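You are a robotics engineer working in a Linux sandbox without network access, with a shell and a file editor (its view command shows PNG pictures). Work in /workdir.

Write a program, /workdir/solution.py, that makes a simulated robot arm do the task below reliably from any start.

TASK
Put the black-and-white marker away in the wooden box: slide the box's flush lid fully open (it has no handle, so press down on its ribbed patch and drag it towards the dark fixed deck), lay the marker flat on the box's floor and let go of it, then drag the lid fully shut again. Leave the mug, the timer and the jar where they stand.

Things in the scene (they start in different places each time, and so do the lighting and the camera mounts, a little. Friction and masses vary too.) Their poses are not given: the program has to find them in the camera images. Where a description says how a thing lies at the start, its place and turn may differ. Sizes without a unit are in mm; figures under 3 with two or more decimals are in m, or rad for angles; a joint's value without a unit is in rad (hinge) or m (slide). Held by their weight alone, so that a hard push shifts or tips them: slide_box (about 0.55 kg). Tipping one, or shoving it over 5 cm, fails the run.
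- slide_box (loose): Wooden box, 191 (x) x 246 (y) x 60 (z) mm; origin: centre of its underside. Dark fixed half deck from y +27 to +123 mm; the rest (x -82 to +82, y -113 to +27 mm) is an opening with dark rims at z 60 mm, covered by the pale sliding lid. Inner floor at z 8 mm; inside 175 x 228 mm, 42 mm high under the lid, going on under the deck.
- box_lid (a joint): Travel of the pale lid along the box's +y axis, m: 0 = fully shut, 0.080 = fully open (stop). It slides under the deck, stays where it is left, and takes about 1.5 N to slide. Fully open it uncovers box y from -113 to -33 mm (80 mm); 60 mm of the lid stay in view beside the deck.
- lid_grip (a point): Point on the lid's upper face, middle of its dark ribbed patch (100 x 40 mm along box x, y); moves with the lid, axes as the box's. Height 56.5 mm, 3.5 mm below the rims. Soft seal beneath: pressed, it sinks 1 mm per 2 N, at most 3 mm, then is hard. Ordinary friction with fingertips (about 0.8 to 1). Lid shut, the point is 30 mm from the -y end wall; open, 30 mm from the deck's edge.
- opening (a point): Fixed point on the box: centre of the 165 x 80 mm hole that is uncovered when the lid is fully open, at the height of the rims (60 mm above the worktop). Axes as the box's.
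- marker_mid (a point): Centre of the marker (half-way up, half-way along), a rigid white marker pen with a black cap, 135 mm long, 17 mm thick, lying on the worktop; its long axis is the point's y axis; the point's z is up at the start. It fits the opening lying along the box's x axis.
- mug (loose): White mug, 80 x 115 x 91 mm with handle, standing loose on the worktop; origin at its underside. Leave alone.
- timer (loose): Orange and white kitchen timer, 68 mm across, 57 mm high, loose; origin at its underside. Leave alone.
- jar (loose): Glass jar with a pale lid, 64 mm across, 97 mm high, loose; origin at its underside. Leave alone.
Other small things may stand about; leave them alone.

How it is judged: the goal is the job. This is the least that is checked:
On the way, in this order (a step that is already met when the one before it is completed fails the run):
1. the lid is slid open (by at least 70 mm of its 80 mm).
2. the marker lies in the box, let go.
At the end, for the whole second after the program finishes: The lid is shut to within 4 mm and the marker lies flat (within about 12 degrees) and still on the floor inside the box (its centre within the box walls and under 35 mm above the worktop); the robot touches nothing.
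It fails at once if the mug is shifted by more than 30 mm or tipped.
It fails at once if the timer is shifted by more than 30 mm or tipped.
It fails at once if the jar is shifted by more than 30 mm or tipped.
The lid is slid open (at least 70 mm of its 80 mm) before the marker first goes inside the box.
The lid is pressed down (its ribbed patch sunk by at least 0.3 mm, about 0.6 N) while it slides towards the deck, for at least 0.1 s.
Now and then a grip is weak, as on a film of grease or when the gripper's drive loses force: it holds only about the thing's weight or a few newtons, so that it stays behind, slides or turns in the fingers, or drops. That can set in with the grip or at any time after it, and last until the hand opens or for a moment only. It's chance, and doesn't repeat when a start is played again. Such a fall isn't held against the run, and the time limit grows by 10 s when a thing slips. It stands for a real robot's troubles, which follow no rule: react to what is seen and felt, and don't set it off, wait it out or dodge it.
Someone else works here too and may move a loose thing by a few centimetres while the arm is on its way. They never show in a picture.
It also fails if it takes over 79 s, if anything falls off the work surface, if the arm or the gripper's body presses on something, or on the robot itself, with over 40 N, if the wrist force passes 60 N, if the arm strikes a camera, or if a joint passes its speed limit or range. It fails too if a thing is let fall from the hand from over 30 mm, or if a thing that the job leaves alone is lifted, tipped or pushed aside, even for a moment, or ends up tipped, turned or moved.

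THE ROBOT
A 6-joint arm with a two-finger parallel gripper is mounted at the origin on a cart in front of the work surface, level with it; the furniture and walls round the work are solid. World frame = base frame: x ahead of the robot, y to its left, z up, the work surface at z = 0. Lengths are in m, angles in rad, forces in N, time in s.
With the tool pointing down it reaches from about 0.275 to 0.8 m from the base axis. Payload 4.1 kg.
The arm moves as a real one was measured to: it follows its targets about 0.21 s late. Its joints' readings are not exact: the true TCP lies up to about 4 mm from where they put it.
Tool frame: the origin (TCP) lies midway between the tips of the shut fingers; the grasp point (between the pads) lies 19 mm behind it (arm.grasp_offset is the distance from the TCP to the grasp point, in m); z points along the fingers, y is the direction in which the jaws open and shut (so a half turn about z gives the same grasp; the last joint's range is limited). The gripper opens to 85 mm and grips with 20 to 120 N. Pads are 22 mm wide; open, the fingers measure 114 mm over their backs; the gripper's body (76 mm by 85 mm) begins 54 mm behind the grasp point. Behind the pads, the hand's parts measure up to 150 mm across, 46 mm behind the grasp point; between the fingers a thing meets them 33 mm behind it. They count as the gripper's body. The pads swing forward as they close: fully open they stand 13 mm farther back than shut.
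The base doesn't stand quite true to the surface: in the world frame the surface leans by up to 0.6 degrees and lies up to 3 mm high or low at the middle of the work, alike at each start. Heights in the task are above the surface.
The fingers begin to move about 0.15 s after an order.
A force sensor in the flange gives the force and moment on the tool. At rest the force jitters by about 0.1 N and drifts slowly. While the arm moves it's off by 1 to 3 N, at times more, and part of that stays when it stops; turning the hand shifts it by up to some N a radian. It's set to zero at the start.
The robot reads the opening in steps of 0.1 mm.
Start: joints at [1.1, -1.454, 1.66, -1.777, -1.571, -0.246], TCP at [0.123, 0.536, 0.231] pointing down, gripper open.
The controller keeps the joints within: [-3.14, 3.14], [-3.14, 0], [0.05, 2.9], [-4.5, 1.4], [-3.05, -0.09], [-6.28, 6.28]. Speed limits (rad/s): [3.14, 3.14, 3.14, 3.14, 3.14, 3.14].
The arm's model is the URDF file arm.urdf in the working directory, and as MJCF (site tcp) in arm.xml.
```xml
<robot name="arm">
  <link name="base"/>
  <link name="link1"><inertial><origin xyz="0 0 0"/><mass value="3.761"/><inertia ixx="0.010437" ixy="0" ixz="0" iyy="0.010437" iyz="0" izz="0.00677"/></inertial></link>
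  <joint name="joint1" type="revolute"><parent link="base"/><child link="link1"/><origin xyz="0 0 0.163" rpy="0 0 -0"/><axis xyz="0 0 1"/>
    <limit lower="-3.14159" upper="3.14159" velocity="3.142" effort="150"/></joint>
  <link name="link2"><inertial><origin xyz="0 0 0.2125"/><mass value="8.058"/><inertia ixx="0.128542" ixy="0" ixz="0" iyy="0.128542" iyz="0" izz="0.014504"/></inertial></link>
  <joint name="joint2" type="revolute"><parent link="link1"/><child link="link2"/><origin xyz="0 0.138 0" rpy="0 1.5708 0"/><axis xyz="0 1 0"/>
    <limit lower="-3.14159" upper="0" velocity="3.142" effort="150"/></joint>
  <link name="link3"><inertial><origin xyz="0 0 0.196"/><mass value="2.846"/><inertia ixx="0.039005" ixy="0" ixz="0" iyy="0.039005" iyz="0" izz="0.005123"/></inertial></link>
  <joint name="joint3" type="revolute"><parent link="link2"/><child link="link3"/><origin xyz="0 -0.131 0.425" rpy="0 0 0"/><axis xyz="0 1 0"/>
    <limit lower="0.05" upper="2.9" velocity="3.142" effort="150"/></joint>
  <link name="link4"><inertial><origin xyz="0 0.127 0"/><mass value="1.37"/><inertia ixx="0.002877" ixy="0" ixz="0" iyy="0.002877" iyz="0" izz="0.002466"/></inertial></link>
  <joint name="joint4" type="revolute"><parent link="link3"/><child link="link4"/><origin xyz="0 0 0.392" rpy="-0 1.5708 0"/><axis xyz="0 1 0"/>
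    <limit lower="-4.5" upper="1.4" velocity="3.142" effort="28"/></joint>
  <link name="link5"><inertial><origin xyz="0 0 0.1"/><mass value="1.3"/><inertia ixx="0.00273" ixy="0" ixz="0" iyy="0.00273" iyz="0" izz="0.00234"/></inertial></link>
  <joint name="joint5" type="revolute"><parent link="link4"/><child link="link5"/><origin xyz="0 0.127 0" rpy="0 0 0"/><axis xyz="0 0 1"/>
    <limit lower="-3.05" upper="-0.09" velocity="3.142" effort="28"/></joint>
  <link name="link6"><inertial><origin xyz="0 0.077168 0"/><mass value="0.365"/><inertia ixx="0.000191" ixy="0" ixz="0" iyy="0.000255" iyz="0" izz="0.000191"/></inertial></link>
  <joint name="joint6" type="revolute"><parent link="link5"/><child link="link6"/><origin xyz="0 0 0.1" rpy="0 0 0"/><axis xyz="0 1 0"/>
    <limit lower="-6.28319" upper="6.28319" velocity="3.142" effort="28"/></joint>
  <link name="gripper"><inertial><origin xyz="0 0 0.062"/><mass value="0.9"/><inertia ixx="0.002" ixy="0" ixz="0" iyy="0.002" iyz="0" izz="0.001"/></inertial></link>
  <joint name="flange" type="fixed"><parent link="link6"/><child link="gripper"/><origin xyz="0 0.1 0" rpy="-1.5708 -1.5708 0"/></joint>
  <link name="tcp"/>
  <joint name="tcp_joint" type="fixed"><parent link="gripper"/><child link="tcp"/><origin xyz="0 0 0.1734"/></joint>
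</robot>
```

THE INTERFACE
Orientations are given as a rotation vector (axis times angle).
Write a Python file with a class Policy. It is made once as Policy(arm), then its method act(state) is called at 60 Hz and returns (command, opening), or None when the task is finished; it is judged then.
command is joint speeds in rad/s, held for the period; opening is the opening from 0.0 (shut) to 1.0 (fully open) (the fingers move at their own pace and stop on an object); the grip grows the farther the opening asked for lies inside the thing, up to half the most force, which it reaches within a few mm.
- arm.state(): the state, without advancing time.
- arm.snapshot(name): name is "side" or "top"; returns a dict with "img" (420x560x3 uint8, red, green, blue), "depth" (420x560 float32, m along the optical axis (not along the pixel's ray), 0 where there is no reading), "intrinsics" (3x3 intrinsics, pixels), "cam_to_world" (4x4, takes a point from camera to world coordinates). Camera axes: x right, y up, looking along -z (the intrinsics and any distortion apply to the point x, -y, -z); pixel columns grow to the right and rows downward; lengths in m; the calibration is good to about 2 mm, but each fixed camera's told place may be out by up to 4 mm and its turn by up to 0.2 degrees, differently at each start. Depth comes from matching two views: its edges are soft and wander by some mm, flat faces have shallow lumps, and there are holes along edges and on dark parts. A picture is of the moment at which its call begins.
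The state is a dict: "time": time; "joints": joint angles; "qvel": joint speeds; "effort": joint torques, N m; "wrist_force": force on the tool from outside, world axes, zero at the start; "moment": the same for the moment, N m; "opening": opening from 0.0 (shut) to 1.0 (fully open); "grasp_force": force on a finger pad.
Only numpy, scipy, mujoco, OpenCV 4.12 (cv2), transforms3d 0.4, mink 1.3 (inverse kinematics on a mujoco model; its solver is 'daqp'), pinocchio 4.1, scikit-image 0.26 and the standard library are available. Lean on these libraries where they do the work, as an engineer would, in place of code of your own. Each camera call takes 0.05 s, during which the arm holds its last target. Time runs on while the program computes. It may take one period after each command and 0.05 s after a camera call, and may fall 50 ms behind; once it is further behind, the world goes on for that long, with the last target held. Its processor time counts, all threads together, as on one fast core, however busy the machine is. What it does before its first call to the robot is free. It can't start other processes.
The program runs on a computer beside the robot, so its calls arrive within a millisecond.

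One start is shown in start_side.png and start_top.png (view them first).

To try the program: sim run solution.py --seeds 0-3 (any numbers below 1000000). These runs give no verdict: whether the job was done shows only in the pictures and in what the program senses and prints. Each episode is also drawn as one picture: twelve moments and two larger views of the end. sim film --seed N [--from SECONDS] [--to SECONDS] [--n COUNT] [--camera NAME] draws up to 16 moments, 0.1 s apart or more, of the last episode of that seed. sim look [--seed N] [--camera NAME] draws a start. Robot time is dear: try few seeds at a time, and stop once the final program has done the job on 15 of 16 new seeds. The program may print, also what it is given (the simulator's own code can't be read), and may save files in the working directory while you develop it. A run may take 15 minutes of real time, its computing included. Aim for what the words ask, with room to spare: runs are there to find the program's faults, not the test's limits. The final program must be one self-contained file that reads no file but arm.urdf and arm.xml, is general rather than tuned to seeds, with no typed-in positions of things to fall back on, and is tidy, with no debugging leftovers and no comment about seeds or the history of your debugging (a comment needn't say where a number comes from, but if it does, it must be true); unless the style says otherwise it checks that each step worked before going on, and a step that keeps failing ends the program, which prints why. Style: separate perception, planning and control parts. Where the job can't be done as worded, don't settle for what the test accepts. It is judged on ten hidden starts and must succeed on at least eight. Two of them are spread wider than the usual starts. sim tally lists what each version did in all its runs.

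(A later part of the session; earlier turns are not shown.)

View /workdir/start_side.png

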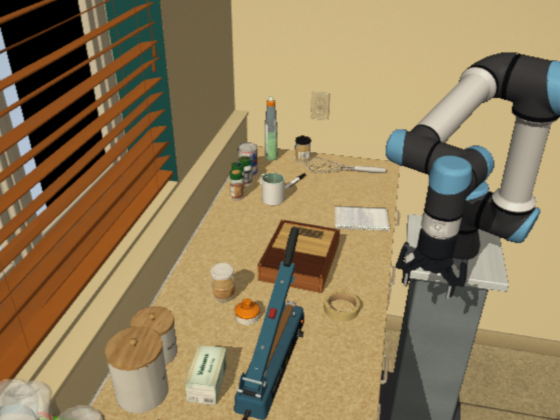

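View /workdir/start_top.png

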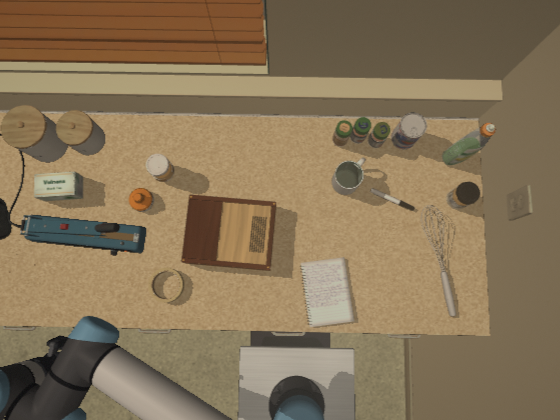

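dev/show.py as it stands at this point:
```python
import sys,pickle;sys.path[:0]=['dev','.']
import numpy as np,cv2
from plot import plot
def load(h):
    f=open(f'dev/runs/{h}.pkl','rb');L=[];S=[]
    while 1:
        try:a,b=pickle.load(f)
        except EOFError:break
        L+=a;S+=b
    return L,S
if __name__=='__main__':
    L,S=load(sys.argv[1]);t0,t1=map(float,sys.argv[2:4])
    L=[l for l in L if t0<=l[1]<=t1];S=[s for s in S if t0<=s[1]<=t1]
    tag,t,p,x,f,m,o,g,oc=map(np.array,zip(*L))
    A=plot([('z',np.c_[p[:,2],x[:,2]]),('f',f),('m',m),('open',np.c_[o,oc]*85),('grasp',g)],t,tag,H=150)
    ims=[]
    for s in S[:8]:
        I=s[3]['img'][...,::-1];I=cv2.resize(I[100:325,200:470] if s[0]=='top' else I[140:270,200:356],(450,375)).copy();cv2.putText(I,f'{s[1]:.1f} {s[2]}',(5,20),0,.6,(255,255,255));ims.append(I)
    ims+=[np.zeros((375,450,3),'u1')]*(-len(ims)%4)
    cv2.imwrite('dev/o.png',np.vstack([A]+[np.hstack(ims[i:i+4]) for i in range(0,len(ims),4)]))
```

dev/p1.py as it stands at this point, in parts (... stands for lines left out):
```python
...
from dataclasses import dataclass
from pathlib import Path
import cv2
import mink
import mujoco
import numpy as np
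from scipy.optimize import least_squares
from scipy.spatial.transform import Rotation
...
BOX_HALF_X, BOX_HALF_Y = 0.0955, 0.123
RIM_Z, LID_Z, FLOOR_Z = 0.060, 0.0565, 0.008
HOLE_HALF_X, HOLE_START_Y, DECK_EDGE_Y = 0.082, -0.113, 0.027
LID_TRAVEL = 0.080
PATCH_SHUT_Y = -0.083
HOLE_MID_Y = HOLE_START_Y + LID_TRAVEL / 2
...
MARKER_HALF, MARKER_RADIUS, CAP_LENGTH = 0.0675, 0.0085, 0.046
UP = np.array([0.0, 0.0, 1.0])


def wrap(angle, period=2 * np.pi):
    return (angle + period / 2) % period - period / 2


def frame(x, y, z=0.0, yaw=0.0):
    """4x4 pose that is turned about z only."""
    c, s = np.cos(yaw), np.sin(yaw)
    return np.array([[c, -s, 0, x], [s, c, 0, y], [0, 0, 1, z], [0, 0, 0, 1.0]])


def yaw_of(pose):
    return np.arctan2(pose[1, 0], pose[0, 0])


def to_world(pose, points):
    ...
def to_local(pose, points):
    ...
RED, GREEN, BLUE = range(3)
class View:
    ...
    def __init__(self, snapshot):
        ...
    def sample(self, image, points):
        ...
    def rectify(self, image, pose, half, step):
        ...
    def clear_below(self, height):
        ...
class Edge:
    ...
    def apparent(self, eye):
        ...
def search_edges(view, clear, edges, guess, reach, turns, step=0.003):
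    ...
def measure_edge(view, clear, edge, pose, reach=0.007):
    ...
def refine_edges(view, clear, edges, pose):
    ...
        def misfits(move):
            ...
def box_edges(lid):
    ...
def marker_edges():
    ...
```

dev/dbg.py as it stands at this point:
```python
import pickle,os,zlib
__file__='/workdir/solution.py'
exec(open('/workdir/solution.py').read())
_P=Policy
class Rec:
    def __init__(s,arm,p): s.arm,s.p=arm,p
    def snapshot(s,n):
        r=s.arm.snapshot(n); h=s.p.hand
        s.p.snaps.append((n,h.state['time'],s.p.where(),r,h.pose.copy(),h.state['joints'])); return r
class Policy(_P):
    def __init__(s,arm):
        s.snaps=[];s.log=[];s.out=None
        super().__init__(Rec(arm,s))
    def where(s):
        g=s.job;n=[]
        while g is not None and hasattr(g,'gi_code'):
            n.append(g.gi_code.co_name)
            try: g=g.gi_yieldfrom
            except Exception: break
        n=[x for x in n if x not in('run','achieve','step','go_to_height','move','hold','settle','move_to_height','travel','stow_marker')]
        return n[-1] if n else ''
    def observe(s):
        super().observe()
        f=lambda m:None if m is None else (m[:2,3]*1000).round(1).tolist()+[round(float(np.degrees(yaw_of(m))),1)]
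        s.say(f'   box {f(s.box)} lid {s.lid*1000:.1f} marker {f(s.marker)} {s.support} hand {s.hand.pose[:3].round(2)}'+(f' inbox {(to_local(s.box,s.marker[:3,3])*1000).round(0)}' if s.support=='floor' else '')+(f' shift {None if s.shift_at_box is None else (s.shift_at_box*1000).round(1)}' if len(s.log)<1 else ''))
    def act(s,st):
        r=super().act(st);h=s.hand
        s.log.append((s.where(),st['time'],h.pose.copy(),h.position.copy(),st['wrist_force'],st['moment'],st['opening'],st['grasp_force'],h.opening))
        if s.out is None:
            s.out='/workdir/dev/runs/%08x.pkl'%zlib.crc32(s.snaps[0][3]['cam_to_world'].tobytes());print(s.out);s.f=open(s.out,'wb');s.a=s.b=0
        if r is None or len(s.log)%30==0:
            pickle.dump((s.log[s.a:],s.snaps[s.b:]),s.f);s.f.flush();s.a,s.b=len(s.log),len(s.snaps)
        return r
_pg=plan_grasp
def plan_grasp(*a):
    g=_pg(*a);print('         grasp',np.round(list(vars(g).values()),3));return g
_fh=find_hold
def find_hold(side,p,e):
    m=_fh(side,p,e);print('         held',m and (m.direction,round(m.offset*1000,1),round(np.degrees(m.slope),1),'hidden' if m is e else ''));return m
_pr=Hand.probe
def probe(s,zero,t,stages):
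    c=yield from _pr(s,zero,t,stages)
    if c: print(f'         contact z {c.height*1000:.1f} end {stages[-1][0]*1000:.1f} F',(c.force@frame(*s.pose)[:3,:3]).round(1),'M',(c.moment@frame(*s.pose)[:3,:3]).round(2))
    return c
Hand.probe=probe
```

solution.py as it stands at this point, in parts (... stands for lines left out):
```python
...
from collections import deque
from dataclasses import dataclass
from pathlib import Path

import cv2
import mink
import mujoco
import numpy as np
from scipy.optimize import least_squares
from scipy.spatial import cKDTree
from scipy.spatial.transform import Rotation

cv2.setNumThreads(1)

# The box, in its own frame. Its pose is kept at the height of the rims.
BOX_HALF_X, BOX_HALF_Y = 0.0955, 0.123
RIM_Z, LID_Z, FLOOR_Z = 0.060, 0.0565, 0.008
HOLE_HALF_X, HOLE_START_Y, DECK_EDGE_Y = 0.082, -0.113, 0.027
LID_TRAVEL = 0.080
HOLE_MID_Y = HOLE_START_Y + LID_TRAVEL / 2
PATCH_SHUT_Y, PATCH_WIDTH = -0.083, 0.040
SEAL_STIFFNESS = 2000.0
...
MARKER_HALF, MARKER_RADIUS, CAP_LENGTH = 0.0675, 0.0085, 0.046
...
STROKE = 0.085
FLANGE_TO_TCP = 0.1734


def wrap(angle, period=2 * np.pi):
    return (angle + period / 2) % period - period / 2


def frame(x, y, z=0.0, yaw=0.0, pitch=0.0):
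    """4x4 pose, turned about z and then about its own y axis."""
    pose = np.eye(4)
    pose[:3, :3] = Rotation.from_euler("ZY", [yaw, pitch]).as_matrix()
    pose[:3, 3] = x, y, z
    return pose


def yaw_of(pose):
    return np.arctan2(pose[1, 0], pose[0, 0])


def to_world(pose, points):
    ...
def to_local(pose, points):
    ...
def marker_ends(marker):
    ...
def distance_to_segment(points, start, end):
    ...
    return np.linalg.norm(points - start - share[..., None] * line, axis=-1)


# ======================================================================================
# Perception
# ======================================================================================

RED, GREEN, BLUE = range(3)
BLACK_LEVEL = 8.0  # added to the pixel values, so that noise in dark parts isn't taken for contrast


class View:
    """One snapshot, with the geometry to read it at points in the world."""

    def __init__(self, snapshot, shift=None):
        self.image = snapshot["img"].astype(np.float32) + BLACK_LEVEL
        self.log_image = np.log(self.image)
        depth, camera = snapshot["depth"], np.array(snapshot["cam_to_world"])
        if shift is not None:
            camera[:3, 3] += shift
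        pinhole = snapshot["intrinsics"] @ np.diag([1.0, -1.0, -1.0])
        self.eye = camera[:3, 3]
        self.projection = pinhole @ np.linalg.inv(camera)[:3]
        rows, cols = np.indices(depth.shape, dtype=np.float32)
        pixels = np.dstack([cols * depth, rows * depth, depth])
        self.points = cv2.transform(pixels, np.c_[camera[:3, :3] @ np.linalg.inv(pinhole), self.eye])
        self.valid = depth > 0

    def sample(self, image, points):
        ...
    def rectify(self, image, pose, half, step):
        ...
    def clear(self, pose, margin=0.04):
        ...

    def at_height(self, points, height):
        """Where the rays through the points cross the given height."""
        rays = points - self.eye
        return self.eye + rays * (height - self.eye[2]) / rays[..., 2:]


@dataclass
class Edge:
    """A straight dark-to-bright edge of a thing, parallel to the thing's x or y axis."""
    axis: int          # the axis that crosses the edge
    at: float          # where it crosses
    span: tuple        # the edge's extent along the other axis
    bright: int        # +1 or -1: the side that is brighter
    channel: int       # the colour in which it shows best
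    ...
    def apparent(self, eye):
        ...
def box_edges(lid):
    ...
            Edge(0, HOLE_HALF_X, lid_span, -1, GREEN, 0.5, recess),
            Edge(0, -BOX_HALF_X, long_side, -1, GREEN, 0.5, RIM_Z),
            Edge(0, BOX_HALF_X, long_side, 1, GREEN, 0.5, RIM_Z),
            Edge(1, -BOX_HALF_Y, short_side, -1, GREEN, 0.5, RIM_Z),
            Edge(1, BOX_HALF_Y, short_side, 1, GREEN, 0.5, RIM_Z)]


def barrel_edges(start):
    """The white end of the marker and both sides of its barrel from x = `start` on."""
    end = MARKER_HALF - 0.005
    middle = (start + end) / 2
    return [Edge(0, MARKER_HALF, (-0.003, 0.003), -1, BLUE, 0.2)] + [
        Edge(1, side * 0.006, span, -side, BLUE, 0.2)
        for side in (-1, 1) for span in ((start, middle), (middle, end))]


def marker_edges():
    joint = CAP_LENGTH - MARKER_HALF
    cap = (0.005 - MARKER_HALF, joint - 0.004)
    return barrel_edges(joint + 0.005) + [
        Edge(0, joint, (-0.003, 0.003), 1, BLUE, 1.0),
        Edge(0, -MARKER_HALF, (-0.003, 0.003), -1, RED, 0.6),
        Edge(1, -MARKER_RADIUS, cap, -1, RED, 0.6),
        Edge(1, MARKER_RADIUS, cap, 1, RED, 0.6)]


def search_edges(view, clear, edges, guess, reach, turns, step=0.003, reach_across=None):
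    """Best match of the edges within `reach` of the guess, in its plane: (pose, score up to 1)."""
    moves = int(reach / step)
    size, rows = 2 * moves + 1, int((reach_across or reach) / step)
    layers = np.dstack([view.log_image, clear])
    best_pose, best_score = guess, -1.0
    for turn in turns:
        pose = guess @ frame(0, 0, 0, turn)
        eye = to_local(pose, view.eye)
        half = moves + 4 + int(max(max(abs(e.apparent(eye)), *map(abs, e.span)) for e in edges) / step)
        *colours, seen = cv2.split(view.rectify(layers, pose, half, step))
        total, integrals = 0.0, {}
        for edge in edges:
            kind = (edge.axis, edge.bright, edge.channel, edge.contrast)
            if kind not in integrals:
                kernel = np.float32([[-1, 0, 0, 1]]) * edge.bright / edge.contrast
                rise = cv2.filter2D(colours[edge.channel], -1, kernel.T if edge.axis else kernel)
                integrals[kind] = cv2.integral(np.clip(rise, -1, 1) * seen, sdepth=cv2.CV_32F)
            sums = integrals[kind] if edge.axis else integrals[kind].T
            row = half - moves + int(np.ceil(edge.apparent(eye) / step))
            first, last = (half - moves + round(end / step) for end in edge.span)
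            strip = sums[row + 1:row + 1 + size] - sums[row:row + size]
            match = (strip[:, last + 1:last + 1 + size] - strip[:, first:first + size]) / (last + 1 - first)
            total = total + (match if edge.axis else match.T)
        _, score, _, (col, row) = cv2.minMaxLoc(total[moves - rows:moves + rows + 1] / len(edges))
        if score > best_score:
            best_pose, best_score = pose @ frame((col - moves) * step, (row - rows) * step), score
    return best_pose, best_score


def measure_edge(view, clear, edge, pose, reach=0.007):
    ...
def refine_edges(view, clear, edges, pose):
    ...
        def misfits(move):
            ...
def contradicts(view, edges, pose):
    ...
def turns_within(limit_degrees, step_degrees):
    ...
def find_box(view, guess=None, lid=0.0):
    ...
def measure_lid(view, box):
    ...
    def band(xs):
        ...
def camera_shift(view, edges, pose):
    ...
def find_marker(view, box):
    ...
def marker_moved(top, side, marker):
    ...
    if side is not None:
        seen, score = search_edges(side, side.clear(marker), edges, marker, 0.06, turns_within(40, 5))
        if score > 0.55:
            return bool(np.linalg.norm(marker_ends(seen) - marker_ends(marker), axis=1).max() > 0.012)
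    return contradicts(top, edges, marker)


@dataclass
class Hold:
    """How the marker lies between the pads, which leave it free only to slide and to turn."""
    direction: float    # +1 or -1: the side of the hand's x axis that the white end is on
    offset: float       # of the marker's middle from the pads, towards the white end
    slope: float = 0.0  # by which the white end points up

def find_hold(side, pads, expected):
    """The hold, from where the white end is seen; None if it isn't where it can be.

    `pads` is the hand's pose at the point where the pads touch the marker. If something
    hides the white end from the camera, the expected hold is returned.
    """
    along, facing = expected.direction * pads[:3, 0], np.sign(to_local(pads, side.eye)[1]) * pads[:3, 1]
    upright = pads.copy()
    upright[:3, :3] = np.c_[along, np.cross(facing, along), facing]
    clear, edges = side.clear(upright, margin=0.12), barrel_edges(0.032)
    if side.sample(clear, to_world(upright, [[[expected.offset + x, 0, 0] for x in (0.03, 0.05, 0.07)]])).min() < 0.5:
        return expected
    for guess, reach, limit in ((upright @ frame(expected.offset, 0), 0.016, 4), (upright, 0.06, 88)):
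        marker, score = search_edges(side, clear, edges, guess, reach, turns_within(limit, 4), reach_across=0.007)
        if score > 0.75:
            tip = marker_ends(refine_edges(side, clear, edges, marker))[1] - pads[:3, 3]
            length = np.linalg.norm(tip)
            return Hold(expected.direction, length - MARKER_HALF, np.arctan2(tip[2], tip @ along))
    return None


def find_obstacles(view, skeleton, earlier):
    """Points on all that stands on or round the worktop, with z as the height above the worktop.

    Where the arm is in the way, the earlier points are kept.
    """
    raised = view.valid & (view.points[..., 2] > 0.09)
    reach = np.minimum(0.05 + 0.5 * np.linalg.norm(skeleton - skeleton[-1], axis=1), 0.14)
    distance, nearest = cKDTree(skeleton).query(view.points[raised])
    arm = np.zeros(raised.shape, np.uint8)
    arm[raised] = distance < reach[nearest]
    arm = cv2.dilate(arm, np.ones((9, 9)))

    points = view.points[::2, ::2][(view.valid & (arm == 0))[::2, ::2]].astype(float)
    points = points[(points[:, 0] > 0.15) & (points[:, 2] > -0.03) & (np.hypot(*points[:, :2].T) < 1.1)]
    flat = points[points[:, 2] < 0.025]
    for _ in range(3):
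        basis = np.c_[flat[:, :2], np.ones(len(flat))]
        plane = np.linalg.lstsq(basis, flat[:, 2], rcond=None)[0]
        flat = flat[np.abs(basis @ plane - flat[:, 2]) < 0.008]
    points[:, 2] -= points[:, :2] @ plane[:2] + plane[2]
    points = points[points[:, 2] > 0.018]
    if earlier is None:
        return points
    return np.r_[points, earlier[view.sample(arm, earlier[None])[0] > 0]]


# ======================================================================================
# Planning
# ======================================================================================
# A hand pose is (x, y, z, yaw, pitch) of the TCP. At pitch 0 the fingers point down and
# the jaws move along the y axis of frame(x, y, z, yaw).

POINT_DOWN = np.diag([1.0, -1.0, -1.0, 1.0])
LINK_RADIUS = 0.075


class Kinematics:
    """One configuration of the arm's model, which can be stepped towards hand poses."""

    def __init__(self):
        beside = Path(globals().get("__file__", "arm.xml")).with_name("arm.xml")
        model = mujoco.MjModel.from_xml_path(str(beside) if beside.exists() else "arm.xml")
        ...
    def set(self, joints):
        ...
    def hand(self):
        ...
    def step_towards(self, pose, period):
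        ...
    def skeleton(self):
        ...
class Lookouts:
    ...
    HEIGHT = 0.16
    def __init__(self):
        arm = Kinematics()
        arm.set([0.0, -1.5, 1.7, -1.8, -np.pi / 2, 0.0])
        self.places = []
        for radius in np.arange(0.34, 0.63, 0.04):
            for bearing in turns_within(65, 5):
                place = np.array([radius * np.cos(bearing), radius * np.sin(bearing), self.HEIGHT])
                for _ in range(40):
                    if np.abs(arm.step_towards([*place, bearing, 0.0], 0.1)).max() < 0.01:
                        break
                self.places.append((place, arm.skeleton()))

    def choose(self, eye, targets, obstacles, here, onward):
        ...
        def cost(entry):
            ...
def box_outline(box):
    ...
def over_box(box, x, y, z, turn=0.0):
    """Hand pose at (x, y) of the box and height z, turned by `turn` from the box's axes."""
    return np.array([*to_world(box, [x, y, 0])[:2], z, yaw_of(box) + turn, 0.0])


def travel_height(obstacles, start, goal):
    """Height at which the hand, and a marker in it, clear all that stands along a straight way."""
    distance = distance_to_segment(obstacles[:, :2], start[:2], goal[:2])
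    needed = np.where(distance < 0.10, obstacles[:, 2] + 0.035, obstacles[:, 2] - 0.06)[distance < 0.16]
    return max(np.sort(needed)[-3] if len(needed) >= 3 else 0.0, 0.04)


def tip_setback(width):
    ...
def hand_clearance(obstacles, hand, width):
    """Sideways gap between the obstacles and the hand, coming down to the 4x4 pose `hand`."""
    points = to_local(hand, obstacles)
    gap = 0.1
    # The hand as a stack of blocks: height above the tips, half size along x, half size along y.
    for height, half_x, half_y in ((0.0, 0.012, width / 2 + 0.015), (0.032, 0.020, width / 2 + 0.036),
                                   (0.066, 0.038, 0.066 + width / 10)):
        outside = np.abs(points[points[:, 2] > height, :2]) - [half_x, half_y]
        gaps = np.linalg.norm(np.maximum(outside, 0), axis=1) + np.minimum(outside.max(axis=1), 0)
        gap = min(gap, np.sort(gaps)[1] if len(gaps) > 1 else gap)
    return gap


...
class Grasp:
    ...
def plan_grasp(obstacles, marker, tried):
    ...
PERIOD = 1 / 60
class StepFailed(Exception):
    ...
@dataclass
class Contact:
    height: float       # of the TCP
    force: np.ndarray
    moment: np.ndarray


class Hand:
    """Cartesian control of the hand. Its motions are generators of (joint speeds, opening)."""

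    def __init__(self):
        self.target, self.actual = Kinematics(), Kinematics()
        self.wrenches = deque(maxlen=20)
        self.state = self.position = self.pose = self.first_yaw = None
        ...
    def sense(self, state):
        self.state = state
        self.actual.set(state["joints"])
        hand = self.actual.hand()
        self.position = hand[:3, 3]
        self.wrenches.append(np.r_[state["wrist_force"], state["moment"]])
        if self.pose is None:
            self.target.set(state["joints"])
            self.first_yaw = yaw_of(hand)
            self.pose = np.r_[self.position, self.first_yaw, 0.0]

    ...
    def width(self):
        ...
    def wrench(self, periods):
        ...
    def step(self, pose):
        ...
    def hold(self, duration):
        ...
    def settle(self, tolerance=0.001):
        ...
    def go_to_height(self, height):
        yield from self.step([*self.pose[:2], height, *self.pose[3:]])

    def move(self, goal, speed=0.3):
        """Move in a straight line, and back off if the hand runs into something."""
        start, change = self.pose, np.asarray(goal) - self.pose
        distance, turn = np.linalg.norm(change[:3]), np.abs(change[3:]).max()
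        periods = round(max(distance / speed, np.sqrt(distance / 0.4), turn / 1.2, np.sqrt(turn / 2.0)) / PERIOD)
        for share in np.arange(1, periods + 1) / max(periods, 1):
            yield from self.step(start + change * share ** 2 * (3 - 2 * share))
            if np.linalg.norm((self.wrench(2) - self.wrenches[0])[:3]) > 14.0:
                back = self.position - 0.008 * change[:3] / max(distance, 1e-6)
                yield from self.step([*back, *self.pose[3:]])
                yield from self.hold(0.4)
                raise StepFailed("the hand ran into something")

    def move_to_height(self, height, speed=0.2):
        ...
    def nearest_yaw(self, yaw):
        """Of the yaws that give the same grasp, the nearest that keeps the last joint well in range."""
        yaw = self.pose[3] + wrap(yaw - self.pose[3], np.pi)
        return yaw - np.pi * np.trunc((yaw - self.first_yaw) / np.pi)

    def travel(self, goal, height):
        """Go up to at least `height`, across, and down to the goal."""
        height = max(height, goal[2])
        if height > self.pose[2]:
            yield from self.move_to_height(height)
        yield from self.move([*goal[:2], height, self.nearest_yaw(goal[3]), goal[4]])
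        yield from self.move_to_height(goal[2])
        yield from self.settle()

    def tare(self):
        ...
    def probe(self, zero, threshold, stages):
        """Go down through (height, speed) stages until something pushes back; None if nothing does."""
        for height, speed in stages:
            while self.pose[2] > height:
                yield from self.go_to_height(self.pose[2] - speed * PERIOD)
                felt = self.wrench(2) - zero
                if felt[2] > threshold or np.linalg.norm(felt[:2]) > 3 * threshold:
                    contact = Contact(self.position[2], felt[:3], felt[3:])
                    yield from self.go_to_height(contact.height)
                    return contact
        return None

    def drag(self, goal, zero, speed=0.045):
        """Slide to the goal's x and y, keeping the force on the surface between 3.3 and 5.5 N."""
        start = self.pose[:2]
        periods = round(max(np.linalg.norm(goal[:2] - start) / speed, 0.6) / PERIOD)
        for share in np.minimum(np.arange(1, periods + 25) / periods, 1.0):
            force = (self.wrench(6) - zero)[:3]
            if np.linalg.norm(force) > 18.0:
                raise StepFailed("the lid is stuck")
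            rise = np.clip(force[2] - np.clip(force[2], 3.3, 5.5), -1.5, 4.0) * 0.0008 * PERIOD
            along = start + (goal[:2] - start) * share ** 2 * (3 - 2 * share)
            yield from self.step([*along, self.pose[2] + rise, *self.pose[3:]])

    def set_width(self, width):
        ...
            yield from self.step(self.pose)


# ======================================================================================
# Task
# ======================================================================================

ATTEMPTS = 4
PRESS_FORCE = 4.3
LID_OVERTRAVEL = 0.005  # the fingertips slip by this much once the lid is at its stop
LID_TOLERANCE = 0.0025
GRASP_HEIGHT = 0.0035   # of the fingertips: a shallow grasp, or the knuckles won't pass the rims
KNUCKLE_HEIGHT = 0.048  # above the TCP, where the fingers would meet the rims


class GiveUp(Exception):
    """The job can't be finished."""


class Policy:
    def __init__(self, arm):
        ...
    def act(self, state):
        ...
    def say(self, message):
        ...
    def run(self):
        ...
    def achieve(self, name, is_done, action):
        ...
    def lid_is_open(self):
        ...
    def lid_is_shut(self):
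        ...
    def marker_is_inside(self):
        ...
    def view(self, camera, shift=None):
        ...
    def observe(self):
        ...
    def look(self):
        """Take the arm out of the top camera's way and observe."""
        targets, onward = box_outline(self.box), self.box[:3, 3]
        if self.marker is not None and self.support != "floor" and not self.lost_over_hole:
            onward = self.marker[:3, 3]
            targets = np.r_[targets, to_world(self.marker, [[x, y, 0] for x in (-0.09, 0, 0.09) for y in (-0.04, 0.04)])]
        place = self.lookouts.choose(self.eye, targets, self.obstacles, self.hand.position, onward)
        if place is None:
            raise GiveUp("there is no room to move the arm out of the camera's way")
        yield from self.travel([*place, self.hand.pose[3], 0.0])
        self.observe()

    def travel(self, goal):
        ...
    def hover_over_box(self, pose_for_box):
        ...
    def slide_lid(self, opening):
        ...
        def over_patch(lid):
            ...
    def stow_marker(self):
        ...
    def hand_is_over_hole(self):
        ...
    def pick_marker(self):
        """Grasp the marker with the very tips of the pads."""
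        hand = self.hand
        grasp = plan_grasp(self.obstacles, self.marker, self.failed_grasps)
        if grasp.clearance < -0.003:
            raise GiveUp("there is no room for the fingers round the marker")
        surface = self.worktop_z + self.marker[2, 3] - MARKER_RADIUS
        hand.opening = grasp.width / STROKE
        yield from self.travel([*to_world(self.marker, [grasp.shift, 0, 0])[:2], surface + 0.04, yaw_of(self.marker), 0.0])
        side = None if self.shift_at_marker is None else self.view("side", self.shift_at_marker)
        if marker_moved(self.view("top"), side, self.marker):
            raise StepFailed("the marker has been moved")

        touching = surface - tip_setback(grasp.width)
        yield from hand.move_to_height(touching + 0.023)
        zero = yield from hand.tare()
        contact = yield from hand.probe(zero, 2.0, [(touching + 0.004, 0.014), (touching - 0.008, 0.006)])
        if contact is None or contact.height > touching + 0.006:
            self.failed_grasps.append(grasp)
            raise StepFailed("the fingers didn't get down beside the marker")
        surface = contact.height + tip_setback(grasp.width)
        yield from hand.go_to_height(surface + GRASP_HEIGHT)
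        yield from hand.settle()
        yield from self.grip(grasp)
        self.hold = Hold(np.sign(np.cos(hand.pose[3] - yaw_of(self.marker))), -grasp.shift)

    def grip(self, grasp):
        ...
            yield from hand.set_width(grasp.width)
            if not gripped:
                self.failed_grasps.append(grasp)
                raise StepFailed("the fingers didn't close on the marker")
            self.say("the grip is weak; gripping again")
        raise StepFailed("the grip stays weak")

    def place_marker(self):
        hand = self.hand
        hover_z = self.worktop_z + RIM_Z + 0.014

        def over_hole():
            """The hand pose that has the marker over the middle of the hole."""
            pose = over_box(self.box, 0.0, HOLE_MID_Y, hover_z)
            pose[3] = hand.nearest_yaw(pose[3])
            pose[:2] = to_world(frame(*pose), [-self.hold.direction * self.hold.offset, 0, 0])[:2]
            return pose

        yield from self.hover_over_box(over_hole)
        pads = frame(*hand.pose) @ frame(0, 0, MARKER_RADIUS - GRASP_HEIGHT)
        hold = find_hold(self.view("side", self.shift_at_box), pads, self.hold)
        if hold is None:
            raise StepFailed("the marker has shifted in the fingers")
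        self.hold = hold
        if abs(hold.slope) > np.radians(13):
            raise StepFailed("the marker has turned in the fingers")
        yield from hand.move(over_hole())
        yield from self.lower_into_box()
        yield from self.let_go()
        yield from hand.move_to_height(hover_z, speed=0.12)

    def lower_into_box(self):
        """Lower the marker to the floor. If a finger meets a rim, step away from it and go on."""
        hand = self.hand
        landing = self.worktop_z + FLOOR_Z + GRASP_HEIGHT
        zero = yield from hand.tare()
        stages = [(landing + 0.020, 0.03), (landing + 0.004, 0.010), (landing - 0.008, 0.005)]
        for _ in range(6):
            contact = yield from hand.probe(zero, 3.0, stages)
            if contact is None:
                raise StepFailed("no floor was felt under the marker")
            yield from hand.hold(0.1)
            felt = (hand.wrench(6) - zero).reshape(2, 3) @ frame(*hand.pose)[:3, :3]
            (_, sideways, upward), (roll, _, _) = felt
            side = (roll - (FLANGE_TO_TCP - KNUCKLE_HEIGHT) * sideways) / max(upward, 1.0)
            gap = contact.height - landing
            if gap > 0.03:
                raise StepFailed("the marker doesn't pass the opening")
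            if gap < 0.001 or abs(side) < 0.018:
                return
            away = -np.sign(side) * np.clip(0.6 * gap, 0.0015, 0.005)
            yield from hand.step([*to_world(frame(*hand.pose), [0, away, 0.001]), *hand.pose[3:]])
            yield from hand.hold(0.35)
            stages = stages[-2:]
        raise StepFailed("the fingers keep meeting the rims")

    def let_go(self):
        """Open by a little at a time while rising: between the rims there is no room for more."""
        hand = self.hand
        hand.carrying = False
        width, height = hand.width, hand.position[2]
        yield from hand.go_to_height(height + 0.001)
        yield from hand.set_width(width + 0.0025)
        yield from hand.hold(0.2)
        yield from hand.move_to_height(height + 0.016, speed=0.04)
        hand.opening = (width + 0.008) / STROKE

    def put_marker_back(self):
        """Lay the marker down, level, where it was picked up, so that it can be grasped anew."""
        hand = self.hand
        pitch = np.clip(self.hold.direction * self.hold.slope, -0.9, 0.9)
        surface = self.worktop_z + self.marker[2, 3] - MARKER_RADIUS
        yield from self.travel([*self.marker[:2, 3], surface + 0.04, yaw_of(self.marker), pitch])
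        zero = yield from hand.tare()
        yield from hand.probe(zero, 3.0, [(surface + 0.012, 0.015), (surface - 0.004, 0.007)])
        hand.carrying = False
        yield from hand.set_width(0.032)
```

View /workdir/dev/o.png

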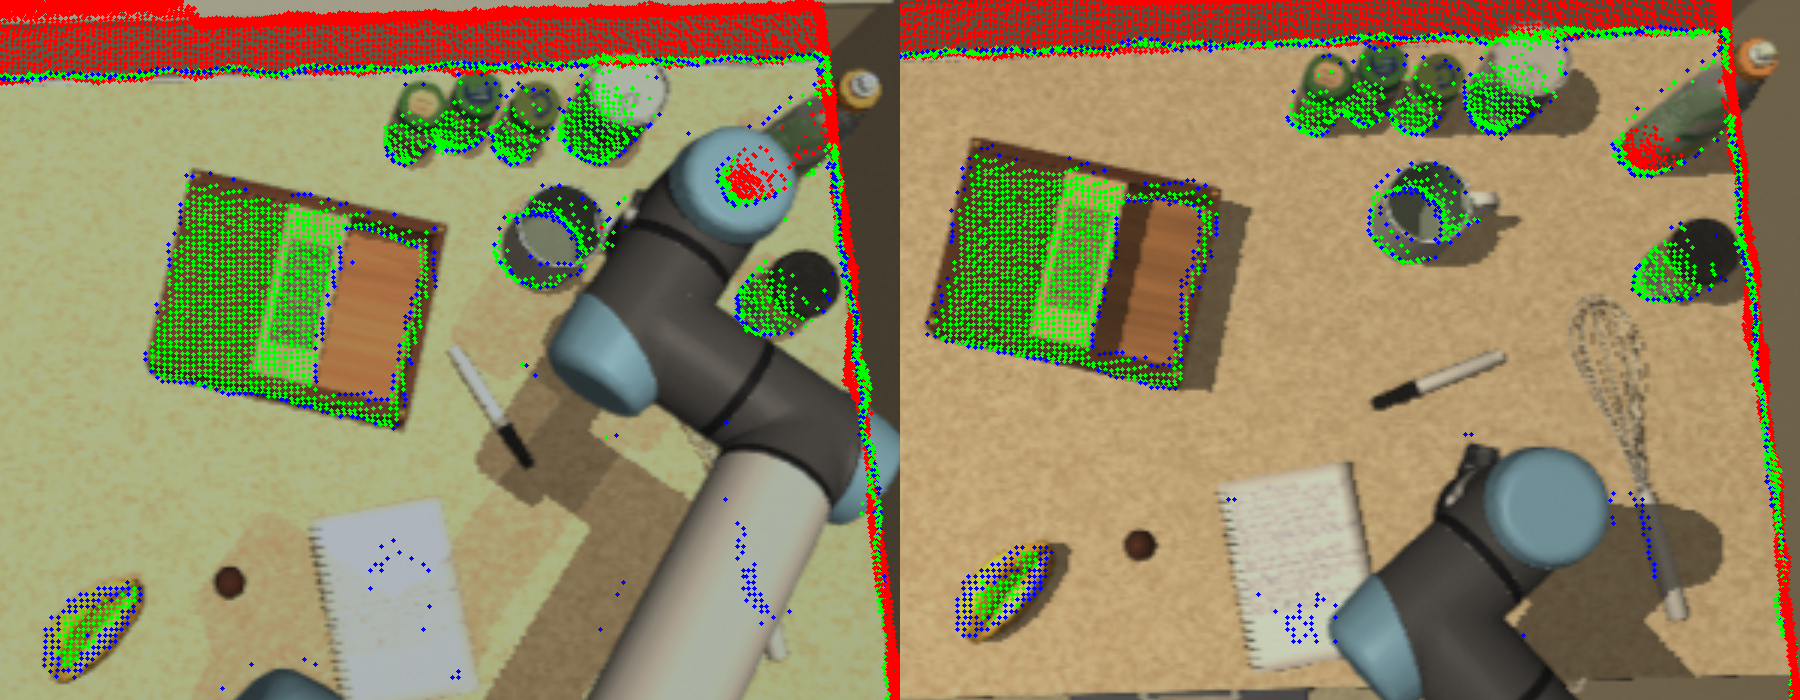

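```bash
cd /workdir; python - <<'E'
exec(open('dev/ed.py').read())
rep("RED, GREEN, BLUE = range(3)","RED, GREEN, BLUE, WHITE = range(4)  # WHITE is blue, dimmed wherever the colour is warm")
rep('''        self.image = snapshot["img"].astype(np.float32) + BLACK_LEVEL
''','''        red, green, blue = cv2.split(snapshot["img"].astype(np.float32))
        white = blue * np.minimum(blue / (red + 1.0), 1.0) ** 3
        self.image = cv2.merge([red, green, blue, white]) + BLACK_LEVEL
''')
rep('''    layers = np.dstack([view.log_image, clear])
''','')
rep('''        *colours, seen = cv2.split(view.rectify(layers, pose, half, step))
''','''        colours = cv2.split(view.rectify(view.log_image, pose, half, step))
        seen = view.rectify(clear, pose, half, step)
''')
rep("def barrel_edges(start):","def barrel_edges(start, channel, contrast):")
rep("(-0.003, 0.003), -1, BLUE, 0.2)]","(-0.003, 0.003), -1, channel, contrast)]")
rep("span, -side, BLUE, 0.2)","span, -side, channel, contrast)")
rep("barrel_edges(joint + 0.005)","barrel_edges(joint + 0.005, BLUE, 0.2)")
rep("barrel_edges(0.032)","barrel_edges(0.032, WHITE, 0.6)")
cut('    """The hold, from where','    along, facing','''    """The hold, from where the white end is seen; the expected one if that isn't clearly seen.

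    `pads` is the hand's pose at the point where the pads touch the marker.
    """
''')
cut("    if side.sample(clear, to_world(upright","def find_obstacles",'''    for start, reach, limit, least in ((expected.offset, 0.016, 4, 0.55), (0.015, 0.04, 72, 0.85)):
        marker, score = search_edges(side, clear, edges, upright @ frame(start, 0), reach, turns_within(limit, 4),
                                     reach_across=0.007)
        if score > least:
            tip = marker_ends(refine_edges(side, clear, edges, marker))[1] - pads[:3, 3]
            return Hold(expected.direction, np.linalg.norm(tip) - MARKER_HALF, np.arctan2(tip[2], tip @ along))
    return expected


''')
rep("arm = cv2.dilate(arm, np.ones((9, 9)))","arm = cv2.dilate(arm, np.ones((13, 13)))")
rep('''    points = points[points[:, 2] > 0.018]
''','''    points = points[points[:, 2] > 0.018]
    points = points[cKDTree(points).query(points, k=[4])[0][:, 0] < 0.022]  # lone points are noise
''')
# no hand pitch
rep('''def frame(x, y, z=0.0, yaw=0.0, pitch=0.0):
    """4x4 pose, turned about z and then about its own y axis."""
    pose = np.eye(4)
    pose[:3, :3] = Rotation.from_euler("ZY", [yaw, pitch]).as_matrix()
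    pose[:3, 3] = x, y, z
    return pose
''','''def frame(x, y, z=0.0, yaw=0.0):
    """4x4 pose that is turned about z only."""
    cos, sin = np.cos(yaw), np.sin(yaw)
    return np.array([[cos, -sin, 0, x], [sin, cos, 0, y], [0, 0, 1, z], [0, 0, 0, 1]])
''')
rep("from scipy.spatial.transform import Rotation\n","")
rep('''# A hand pose is (x, y, z, yaw, pitch) of the TCP. At pitch 0 the fingers point down and
# the jaws move along the y axis of frame(x, y, z, yaw).''','''# A hand pose is (x, y, z, yaw) of the TCP. The fingers point down and the jaws move along
# the y axis of frame(x, y, z, yaw).''')
rep("[*place, bearing, 0.0]","[*place, bearing]")
rep("yaw_of(box) + turn, 0.0]","yaw_of(box) + turn]")
rep("self.first_yaw, 0.0]","self.first_yaw]")
rep("self.nearest_yaw(goal[3]), goal[4]]","self.nearest_yaw(goal[3])]")
rep("np.abs(change[3:]).max()","abs(change[3])")
rep("[*place, self.hand.pose[3], 0.0]","[*place, self.hand.pose[3]]")
rep("yaw_of(self.marker), 0.0])","yaw_of(self.marker)])")
s=s.replace("*self.pose[3:]","self.pose[3]").replace("*hand.pose[3:]","hand.pose[3]")
rep("((0.0, 0.012, width / 2 + 0.015)","((0.012, 0.012, width / 2 + 0.015)")
rep("ATTEMPTS = 4","ATTEMPTS = 5")
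cut("    def place_marker","    def let_go",'''    def place_marker(self):
        hand = self.hand
        hover_z = self.worktop_z + RIM_Z + 0.015

        def over_hole(y):
            """The hand pose that has the marker's middle over the box's centre line, at the box's y."""
            pose = over_box(self.box, 0.0, y, hover_z)
            pose[3] = hand.nearest_yaw(pose[3])
            aside = -self.hold.direction * self.hold.offset * np.cos(self.hold.slope)
            pose[:2] = to_world(frame(*pose), [aside, 0, 0])[:2]
            return pose

        # From beside the lid's edge, the side camera sees the marker against the dark inside.
        yield from self.hover_over_box(lambda: over_hole(HOLE_MID_Y + 0.018))
        pads = frame(*hand.pose) @ frame(0, 0, MARKER_RADIUS - GRASP_HEIGHT)
        self.hold = find_hold(self.view("side", self.shift_at_box), pads, self.hold)
        yield from hand.move(over_hole(HOLE_MID_Y))
        yield from self.lower_into_box()
        yield from self.let_go()
        yield from hand.move_to_height(hover_z, speed=0.12)

    def lower_into_box(self):
        """Lower the marker until it lies on the floor, stepping away from any rim that is met."""
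        hand = self.hand
        landing = self.worktop_z + FLOOR_Z + GRASP_HEIGHT
        stages = [(landing + 0.042, 0.02), (landing + 0.014, 0.035), (landing + 0.003, 0.012), (landing - 0.008, 0.005)]
        zero = yield from hand.tare()
        threshold = 3.0
        for _ in range(7):
            contact = yield from hand.probe(zero, threshold, stages)
            if contact is None:
                raise StepFailed("no floor was felt under the marker")
            gap = contact.height - landing
            yield from hand.hold(0.1)
            if gap > 0.042 and abs(self.hold.slope) < 0.3:
                self.say("the marker's end meets a rim")
                yield from hand.sidestep(-np.sign(hand.contact_point(zero, 0.0)[0]) * 0.008, 0.0)
            elif 0.001 < gap < 0.02 and abs(side := hand.contact_point(zero, KNUCKLE_HEIGHT)[1]) > 0.018:
                self.say("a finger meets a rim")
                yield from hand.sidestep(0.0, -np.sign(side) * np.clip(0.6 * gap, 0.0015, 0.005))
            elif gap < 0.004:
                return
            elif threshold < LEVELLING_FORCE:
                self.say("the marker has turned in the fingers; pressing it level")
                stages, threshold = [(landing + 0.004, 0.012), (landing - 0.008, 0.005)], LEVELLING_FORCE
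            else:
                break
        raise StepFailed("the marker doesn't get down to the floor")

''')
cut("    def put_marker_back",None,'''    def put_marker_back(self):
        """Lay the marker down where it was picked up, so that it can be grasped anew."""
        hand = self.hand
        surface = self.worktop_z + self.marker[2, 3] - MARKER_RADIUS
        overhang = max((MARKER_HALF + abs(self.hold.offset)) * np.sin(abs(self.hold.slope)), 0.02)
        yield from hand.move_to_height(self.worktop_z + RIM_Z + overhang + 0.02)
        yield from self.travel([*self.marker[:2, 3], surface + overhang + 0.02, yaw_of(self.marker)])
        zero = yield from hand.tare()
        yield from hand.probe(zero, LEVELLING_FORCE, [(surface + 0.008, 0.02), (surface + 0.002, 0.006)])
        hand.carrying = False
        yield from hand.set_width(0.03)
''')
rep('''KNUCKLE_HEIGHT = 0.048''','''LEVELLING_FORCE = 15.0  # on the marker's end, enough to turn it between the pads
KNUCKLE_HEIGHT = 0.048''')
rep('''    def drag(self''','''    def contact_point(self, zero, height):
        """Where the hand is pushed up, as x and y in its frame, given the height above the TCP."""
        force, moment = (self.wrench(6) - zero).reshape(2, 3) @ frame(*self.pose)[:3, :3]
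        moment -= np.cross([0.0, 0.0, height - FLANGE_TO_TCP], force)
        return np.array([-moment[1], moment[0]]) / max(force[2], 1.0)

    def sidestep(self, x, y):
        """Ease off a contact and shift a little along the hand's axes."""
        yield from self.step([*to_world(frame(*self.pose), [x, y, 0.002]), self.pose[3]])
        yield from self.hold(0.35)

    def drag(self''')
cut('''@dataclass
class Contact''','class Hand','')
rep('''"""Go down through (height, speed) stages until something pushes back; None if nothing does."""''','''"""Go down through (height, speed) stages; returns the height at which something pushes back."""''')
rep('''                    contact = Contact(self.position[2], felt[:3], felt[3:])
                    yield from self.go_to_height(contact.height)
''','''                    contact = self.position[2]
                    yield from self.go_to_height(contact)
''')
s=s.replace("contact.height","contact")
rep("    return max(np.sort(needed)[-3] if len(needed) >= 3 else 0.0, 0.04)","    return max(np.sort(needed)[-3] if len(needed) >= 3 else 0.0, LOWEST_TRAVEL)")
rep("LINK_RADIUS = 0.075\n","LINK_RADIUS = 0.075\nLOWEST_TRAVEL = 0.108  # clears the mug, the timer and the jar, wherever they have been put\n")
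save()
s=open('dev/dbg.py').read()
cut("    if c: print","    return c","    if c is not None: print(f'         contact z {c*1000:.1f} end {stages[-1][0]*1000:.1f} F',((s.wrench(2)-zero)[:3]@frame(*s.pose)[:3,:3]).round(1),'at',(s.contact_point(zero,0)*1000).round(),(s.contact_point(zero,.048)*1000).round())\n")
s=s.replace("(m.direction,round(m.offset*1000,1),round(np.degrees(m.slope),1),","(int(m.direction),round(float(m.offset*1000),1),round(float(np.degrees(m.slope)),1),")
open('dev/dbg.py','w').write(s)
E
cat > dev/t6.py <<'E'
import sys;sys.path[:0]=['dev','.']
from show import *
import solution;from solution import *
se=solution.search_edges
def f(*a,**k):
    r=se(*a,**k);print('  score',round(r[1],2));return r
for h,d,o in(('d530e747',-1,0),('3e9ad6f4',1,.035),('f344872c',-1,0),('d7c2df9b',-1,.008)):
    L,S=load(h);solution.search_edges=se;b=find_box(View(S[0][3]));sh=camera_shift(View(S[1][3]),box_edges(0)[:4],b)
    s=[s for s in S if s[0]=='side' and .065<s[4][2]<.08][0];solution.search_edges=f
    print(find_hold(View(s[3],sh),frame(*s[4][:4])@frame(0,0,.005),Hold(d,o)))
E
python dev/t6.py; sim run dev/dbg.py --seeds 3-3;  sim run dev/dbg.py --seeds 5-9
```

```text
  score 0.95
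Hold(direction=-1, offset=np.float64(-0.00837684834027648), slope=np.float64(0.030835637082584667))
  score 1.0
Hold(direction=1, offset=np.float64(0.035139565990910476), slope=np.float64(0.029662149754277632))
  score 1.0
Hold(direction=-1, offset=np.float64(0.0048344276767030014), slope=np.float64(-0.025997550903353636))
  score 1.0
Hold(direction=-1, offset=np.float64(0.009518306122204376), slope=np.float64(-0.018980144921245005))
seed 3: ran (38.38 s, 1.63 s of it while the program computed)
  peaks (forces smoothed over 0.04 s; joint_speed as a share of its limit): {'wrist_N': 12.28, 'joint_speed': 0.69}; upsets: ['marker was moved 25 mm at 2.9 s']
  printed:
      0.0 s:    box [595.6, -2.7, 2.8] lid 0.0 marker [449.9, -228.1, -90.6] worktop hand [0.12 0.54 0.23] shift [-0.4  7.8  0. ]
    /workdir/dev/runs/d530e747.pkl
             contact z 54.3 end 38.5 F [0.2 1.  2.4] at [ 5. 34.] [ 8. 51.]
     11.9 s:    box [595.6, -2.7, 2.9] lid 80.0 marker [436.6, -207.4, -90.6] worktop hand [ 0.51 -0.36  0.16]
     11.9 s: open the lid: done
             grasp [0.    0.052 0.063]
             contact z -4.0 end -12.5 F [1.7 2.1 7.9] at [42. 43.] [47. 55.]
             held (-1, -8.2, 3.2, '')
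             contact z 13.6 end 2.5 F [-1.3  0.3  4. ] at [ 12. -43.] [ -0. -33.]
     24.1 s: a finger meets a rim
             contact z 11.4 end 2.5 F [-0.4  1.6  3.7] at [-26.   9.] [-30.  32.]
     28.0 s:    box [595.7, -3.3, 2.9] lid 80.0 marker [600.2, -77.5, -177.6] floor hand [ 0.58 -0.21  0.16] inbox [  1. -74. -44.]
     28.0 s: lay the marker in the box: done
             contact z 54.7 end 45.5 F [ 0.1 -0.8  2.4] at [-21. -67.] [-16. -83.]
     36.7 s:    box [595.7, -3.3, 2.9] lid 0.0 marker None None hand [ 0.58 -0.21  0.16]
     36.7 s: shut the lid: done
     36.7 s: done: the marker is in the box and the lid is shut
seed 3 drawn, picture: /workdir/pics/film_19_3.png
1 run
seed 5: stopped at 22.14 s: the force at the wrist passed 60 N (22.14 s, 1.84 s of it while the program computed)
  peaks (forces smoothed over 0.04 s; joint_speed as a share of its limit): {'wrist_N': 62.6, 'joint_speed': 0.56}
  printed:
      0.0 s:    box [472.3, 154.7, -7.5] lid 3.5 marker [386.7, -197.8, -153.1] worktop hand [0.12 0.54 0.23] shift [-1.9  1.6  0. ]
    /workdir/dev/runs/ccc0f41c.pkl
             contact z 55.5 end 38.5 F [-0.2  0.9  2.6] at [-15.  28.] [-20.  46.]
     11.5 s:    box [472.3, 154.7, -7.5] lid 80.5 marker [386.7, -198.1, -153.3] worktop hand [ 0.44 -0.31  0.16]
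     11.5 s: open the lid: done
             grasp [0.    0.052 0.1  ]
     13.8 s: lay the marker in the box: the marker has been moved
     15.4 s:    box [472.3, 154.7, -7.5] lid 80.5 marker [386.6, -198.0, -153.3] worktop hand [ 0.44 -0.31  0.16]
     15.4 s: lay the marker in the box: not done yet
             grasp [0.    0.052 0.08 ]
             contact z -3.8 end -11.4 F [-1.2  2.8  9.1] at [-15.  51.] [-21.  68.]
seed 6: ran (37.37 s, 1.73 s of it while the program computed)
  peaks (forces smoothed over 0.04 s; joint_speed as a share of its limit): {'wrist_N': 11.04, 'joint_speed': 0.66}
  printed:
      0.0 s:    box [563.1, 52.8, -4.3] lid 4.0 marker [424.9, -293.7, 106.3] worktop hand [0.12 0.54 0.23] shift [ 1.3 -1.2  0. ]
    /workdir/dev/runs/62cfb39c.pkl
             contact z 55.0 end 38.5 F [-0.2  1.2  2.6] at [-1.  3.] [-2. 27.]
     11.6 s:    box [563.2, 52.8, -4.3] lid 80.5 marker [424.9, -293.8, 106.3] worktop hand [ 0.3  -0.3   0.16]
     11.6 s: open the lid: done
             grasp [0.    0.052 0.093]
             contact z -4.4 end -12.1 F [2.3 0.8 7. ] at [59. 56.] [72. 60.]
             held (1, 3.1, 2.5, '')
             contact z 11.5 end 2.9 F [0.7 0.3 4.4] at [ 73. -31.] [ 71. -26.]
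     26.8 s:    box [563.2, 52.4, -4.2] lid 80.5 marker [559.0, -22.4, 178.9] floor hand [ 0.6  -0.16  0.16] inbox [  1. -75. -44.]
     26.8 s: lay the marker in the box: done
             contact z 55.2 end 45.9 F [-0.8  0.9  2.2] at [46. 46.] [26. 58.]
     35.7 s:    box [563.1, 52.4, -4.3] lid 0.0 marker None None hand [ 0.6  -0.16  0.16]
     35.7 s: shut the lid: done
     35.7 s: done: the marker is in the box and the lid is shut
seed 7: ran (38.48 s, 1.54 s of it while the program computed)
  peaks (forces smoothed over 0.04 s; joint_speed as a share of its limit): {'wrist_N': 9.84, 'joint_speed': 0.57}
  printed:
      0.0 s:    box [671.1, 119.6, -9.4] lid 1.5 marker [474.0, -259.0, 14.7] worktop hand [0.12 0.54 0.23] shift [0.  1.4 0. ]
    /workdir/dev/runs/bcf1fc47.pkl
             contact z 55.0 end 38.5 F [-0.4  0.7  2.2] at [11. 24.] [-1. 40.]
     12.2 s:    box [671.2, 119.6, -9.4] lid 80.5 marker [474.0, -259.5, 15.6] worktop hand [ 0.48 -0.33  0.16]
     12.2 s: open the lid: done
             grasp [0.    0.052 0.1  ]
             contact z -4.4 end -12.0 F [-1.5  1.4  6.1] at [-23.  52.] [-32.  65.]
             held (1, 0.8, 4.3, '')
             contact z 11.5 end 3.0 F [-1.1 -0.3  4.4] at [-20.  16.] [-28.  12.]
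     28.1 s:    box [671.2, 119.6, -9.4] lid 80.5 marker [659.8, 49.8, -7.8] floor hand [ 0.61 -0.11  0.16] inbox [  0. -71. -44.]
     28.1 s: lay the marker in the box: done
             contact z 55.1 end 46.0 F [-0.5  1.3  2.7] at [-28.  16.] [-33.  39.]
     36.8 s:    box [671.1, 119.6, -9.4] lid 0.5 marker None None hand [ 0.61 -0.11  0.16]
     36.8 s: shut the lid: done
     36.8 s: done: the marker is in the box and the lid is shut
seed 8: stopped at 29.12 s: the force at the wrist passed 60 N (29.12 s, 1.82 s of it while the program computed)
  peaks (forces smoothed over 0.04 s; joint_speed as a share of its limit): {'wrist_N': 61.71, 'joint_speed': 0.35}; upsets: ['marker was moved 16 mm at 16.6 s']
  printed:
      0.0 s:    box [572.3, 50.0, -3.7] lid 1.0 marker [418.6, -291.5, 94.7] worktop hand [0.12 0.54 0.23] shift [-0.4 13.2  0. ]
    /workdir/dev/runs/7047c78f.pkl
             contact z 54.5 end 38.5 F [-0.1  0.6  3. ] at [17. 71.] [10. 82.]
     13.8 s:    box [572.3, 50.0, -3.8] lid 80.0 marker [418.5, -291.5, 94.8] worktop hand [ 0.41 -0.41  0.16]
     13.8 s: open the lid: done
             grasp [0.    0.052 0.099]
     17.5 s: lay the marker in the box: the marker has been moved
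     20.7 s:    box [572.3, 50.0, -3.8] lid 80.0 marker [427.6, -278.3, 94.8] worktop hand [ 0.41 -0.41  0.16]
     20.7 s: lay the marker in the box: not done yet
             grasp [0.    0.052 0.1  ]
             contact z -4.4 end -12.2 F [2.5 1.8 8.4] at [35. 47.] [47. 56.]
seed 9: ran (41.05 s, 2.33 s of it while the program computed)
  peaks (forces smoothed over 0.04 s; joint_speed as a share of its limit): {'wrist_N': 9.48, 'joint_speed': 0.75}; upsets: ['marker was moved 22 mm at 12.5 s']
  printed:
      0.0 s:    box [592.8, 108.7, 9.4] lid 1.5 marker [548.0, -241.9, -92.1] worktop hand [0.12 0.54 0.23] shift [  4.7 -13.3   0. ]
    /workdir/dev/runs/3f16f5ca.pkl
             contact z 54.5 end 38.5 F [-0.3  1.   2.8] at [41. 49.] [34. 67.]
     11.6 s:    box [592.8, 108.8, 9.4] lid 80.0 marker [548.0, -241.9, -92.1] worktop hand [ 0.36 -0.13  0.16]
     11.6 s: open the lid: done
             grasp [0.    0.052 0.014]
     13.6 s: lay the marker in the box: the marker has been moved
     15.3 s:    box [592.8, 108.8, 9.4] lid 80.0 marker [529.0, -252.8, -92.4] worktop hand [ 0.51 -0.36  0.16]
     15.3 s: lay the marker in the box: not done yet
             grasp [0.    0.052 0.034]
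             contact z -4.6 end -12.1 F [1.8 1.8 6.5] at [24. 72.] [37. 83.]
             held (-1, -8.8, -0.8, '')
             contact z 11.6 end 2.9 F [-2.1  0.3  6.5] at [-43.  26.] [-54.  26.]
     30.6 s:    box [592.8, 108.7, 9.4] lid 80.0 marker [604.5, 37.5, -175.2] floor hand [ 0.61 -0.11  0.16] inbox [ -0. -72. -44.]
     30.6 s: lay the marker in the box: done
             contact z 55.2 end 45.9 F [-0.4 -0.8  2.6] at [ 11. -41.] [ 10. -59.]
     39.2 s:    box [592.8, 108.7, 9.4] lid 0.0 marker None None hand [ 0.61 -0.11  0.16]
     39.2 s: shut the lid: done
     39.2 s: done: the marker is in the box and the lid is shut
seed 5 drawn, picture: /workdir/pics/film_24_5.png
seed 6 drawn, picture: /workdir/pics/film_24_6.png
seed 7 drawn, picture: /workdir/pics/film_24_7.png
seed 8 drawn, picture: /workdir/pics/film_24_8.png
seed 9 drawn, picture: /workdir/pics/film_24_9.png
5 run
```

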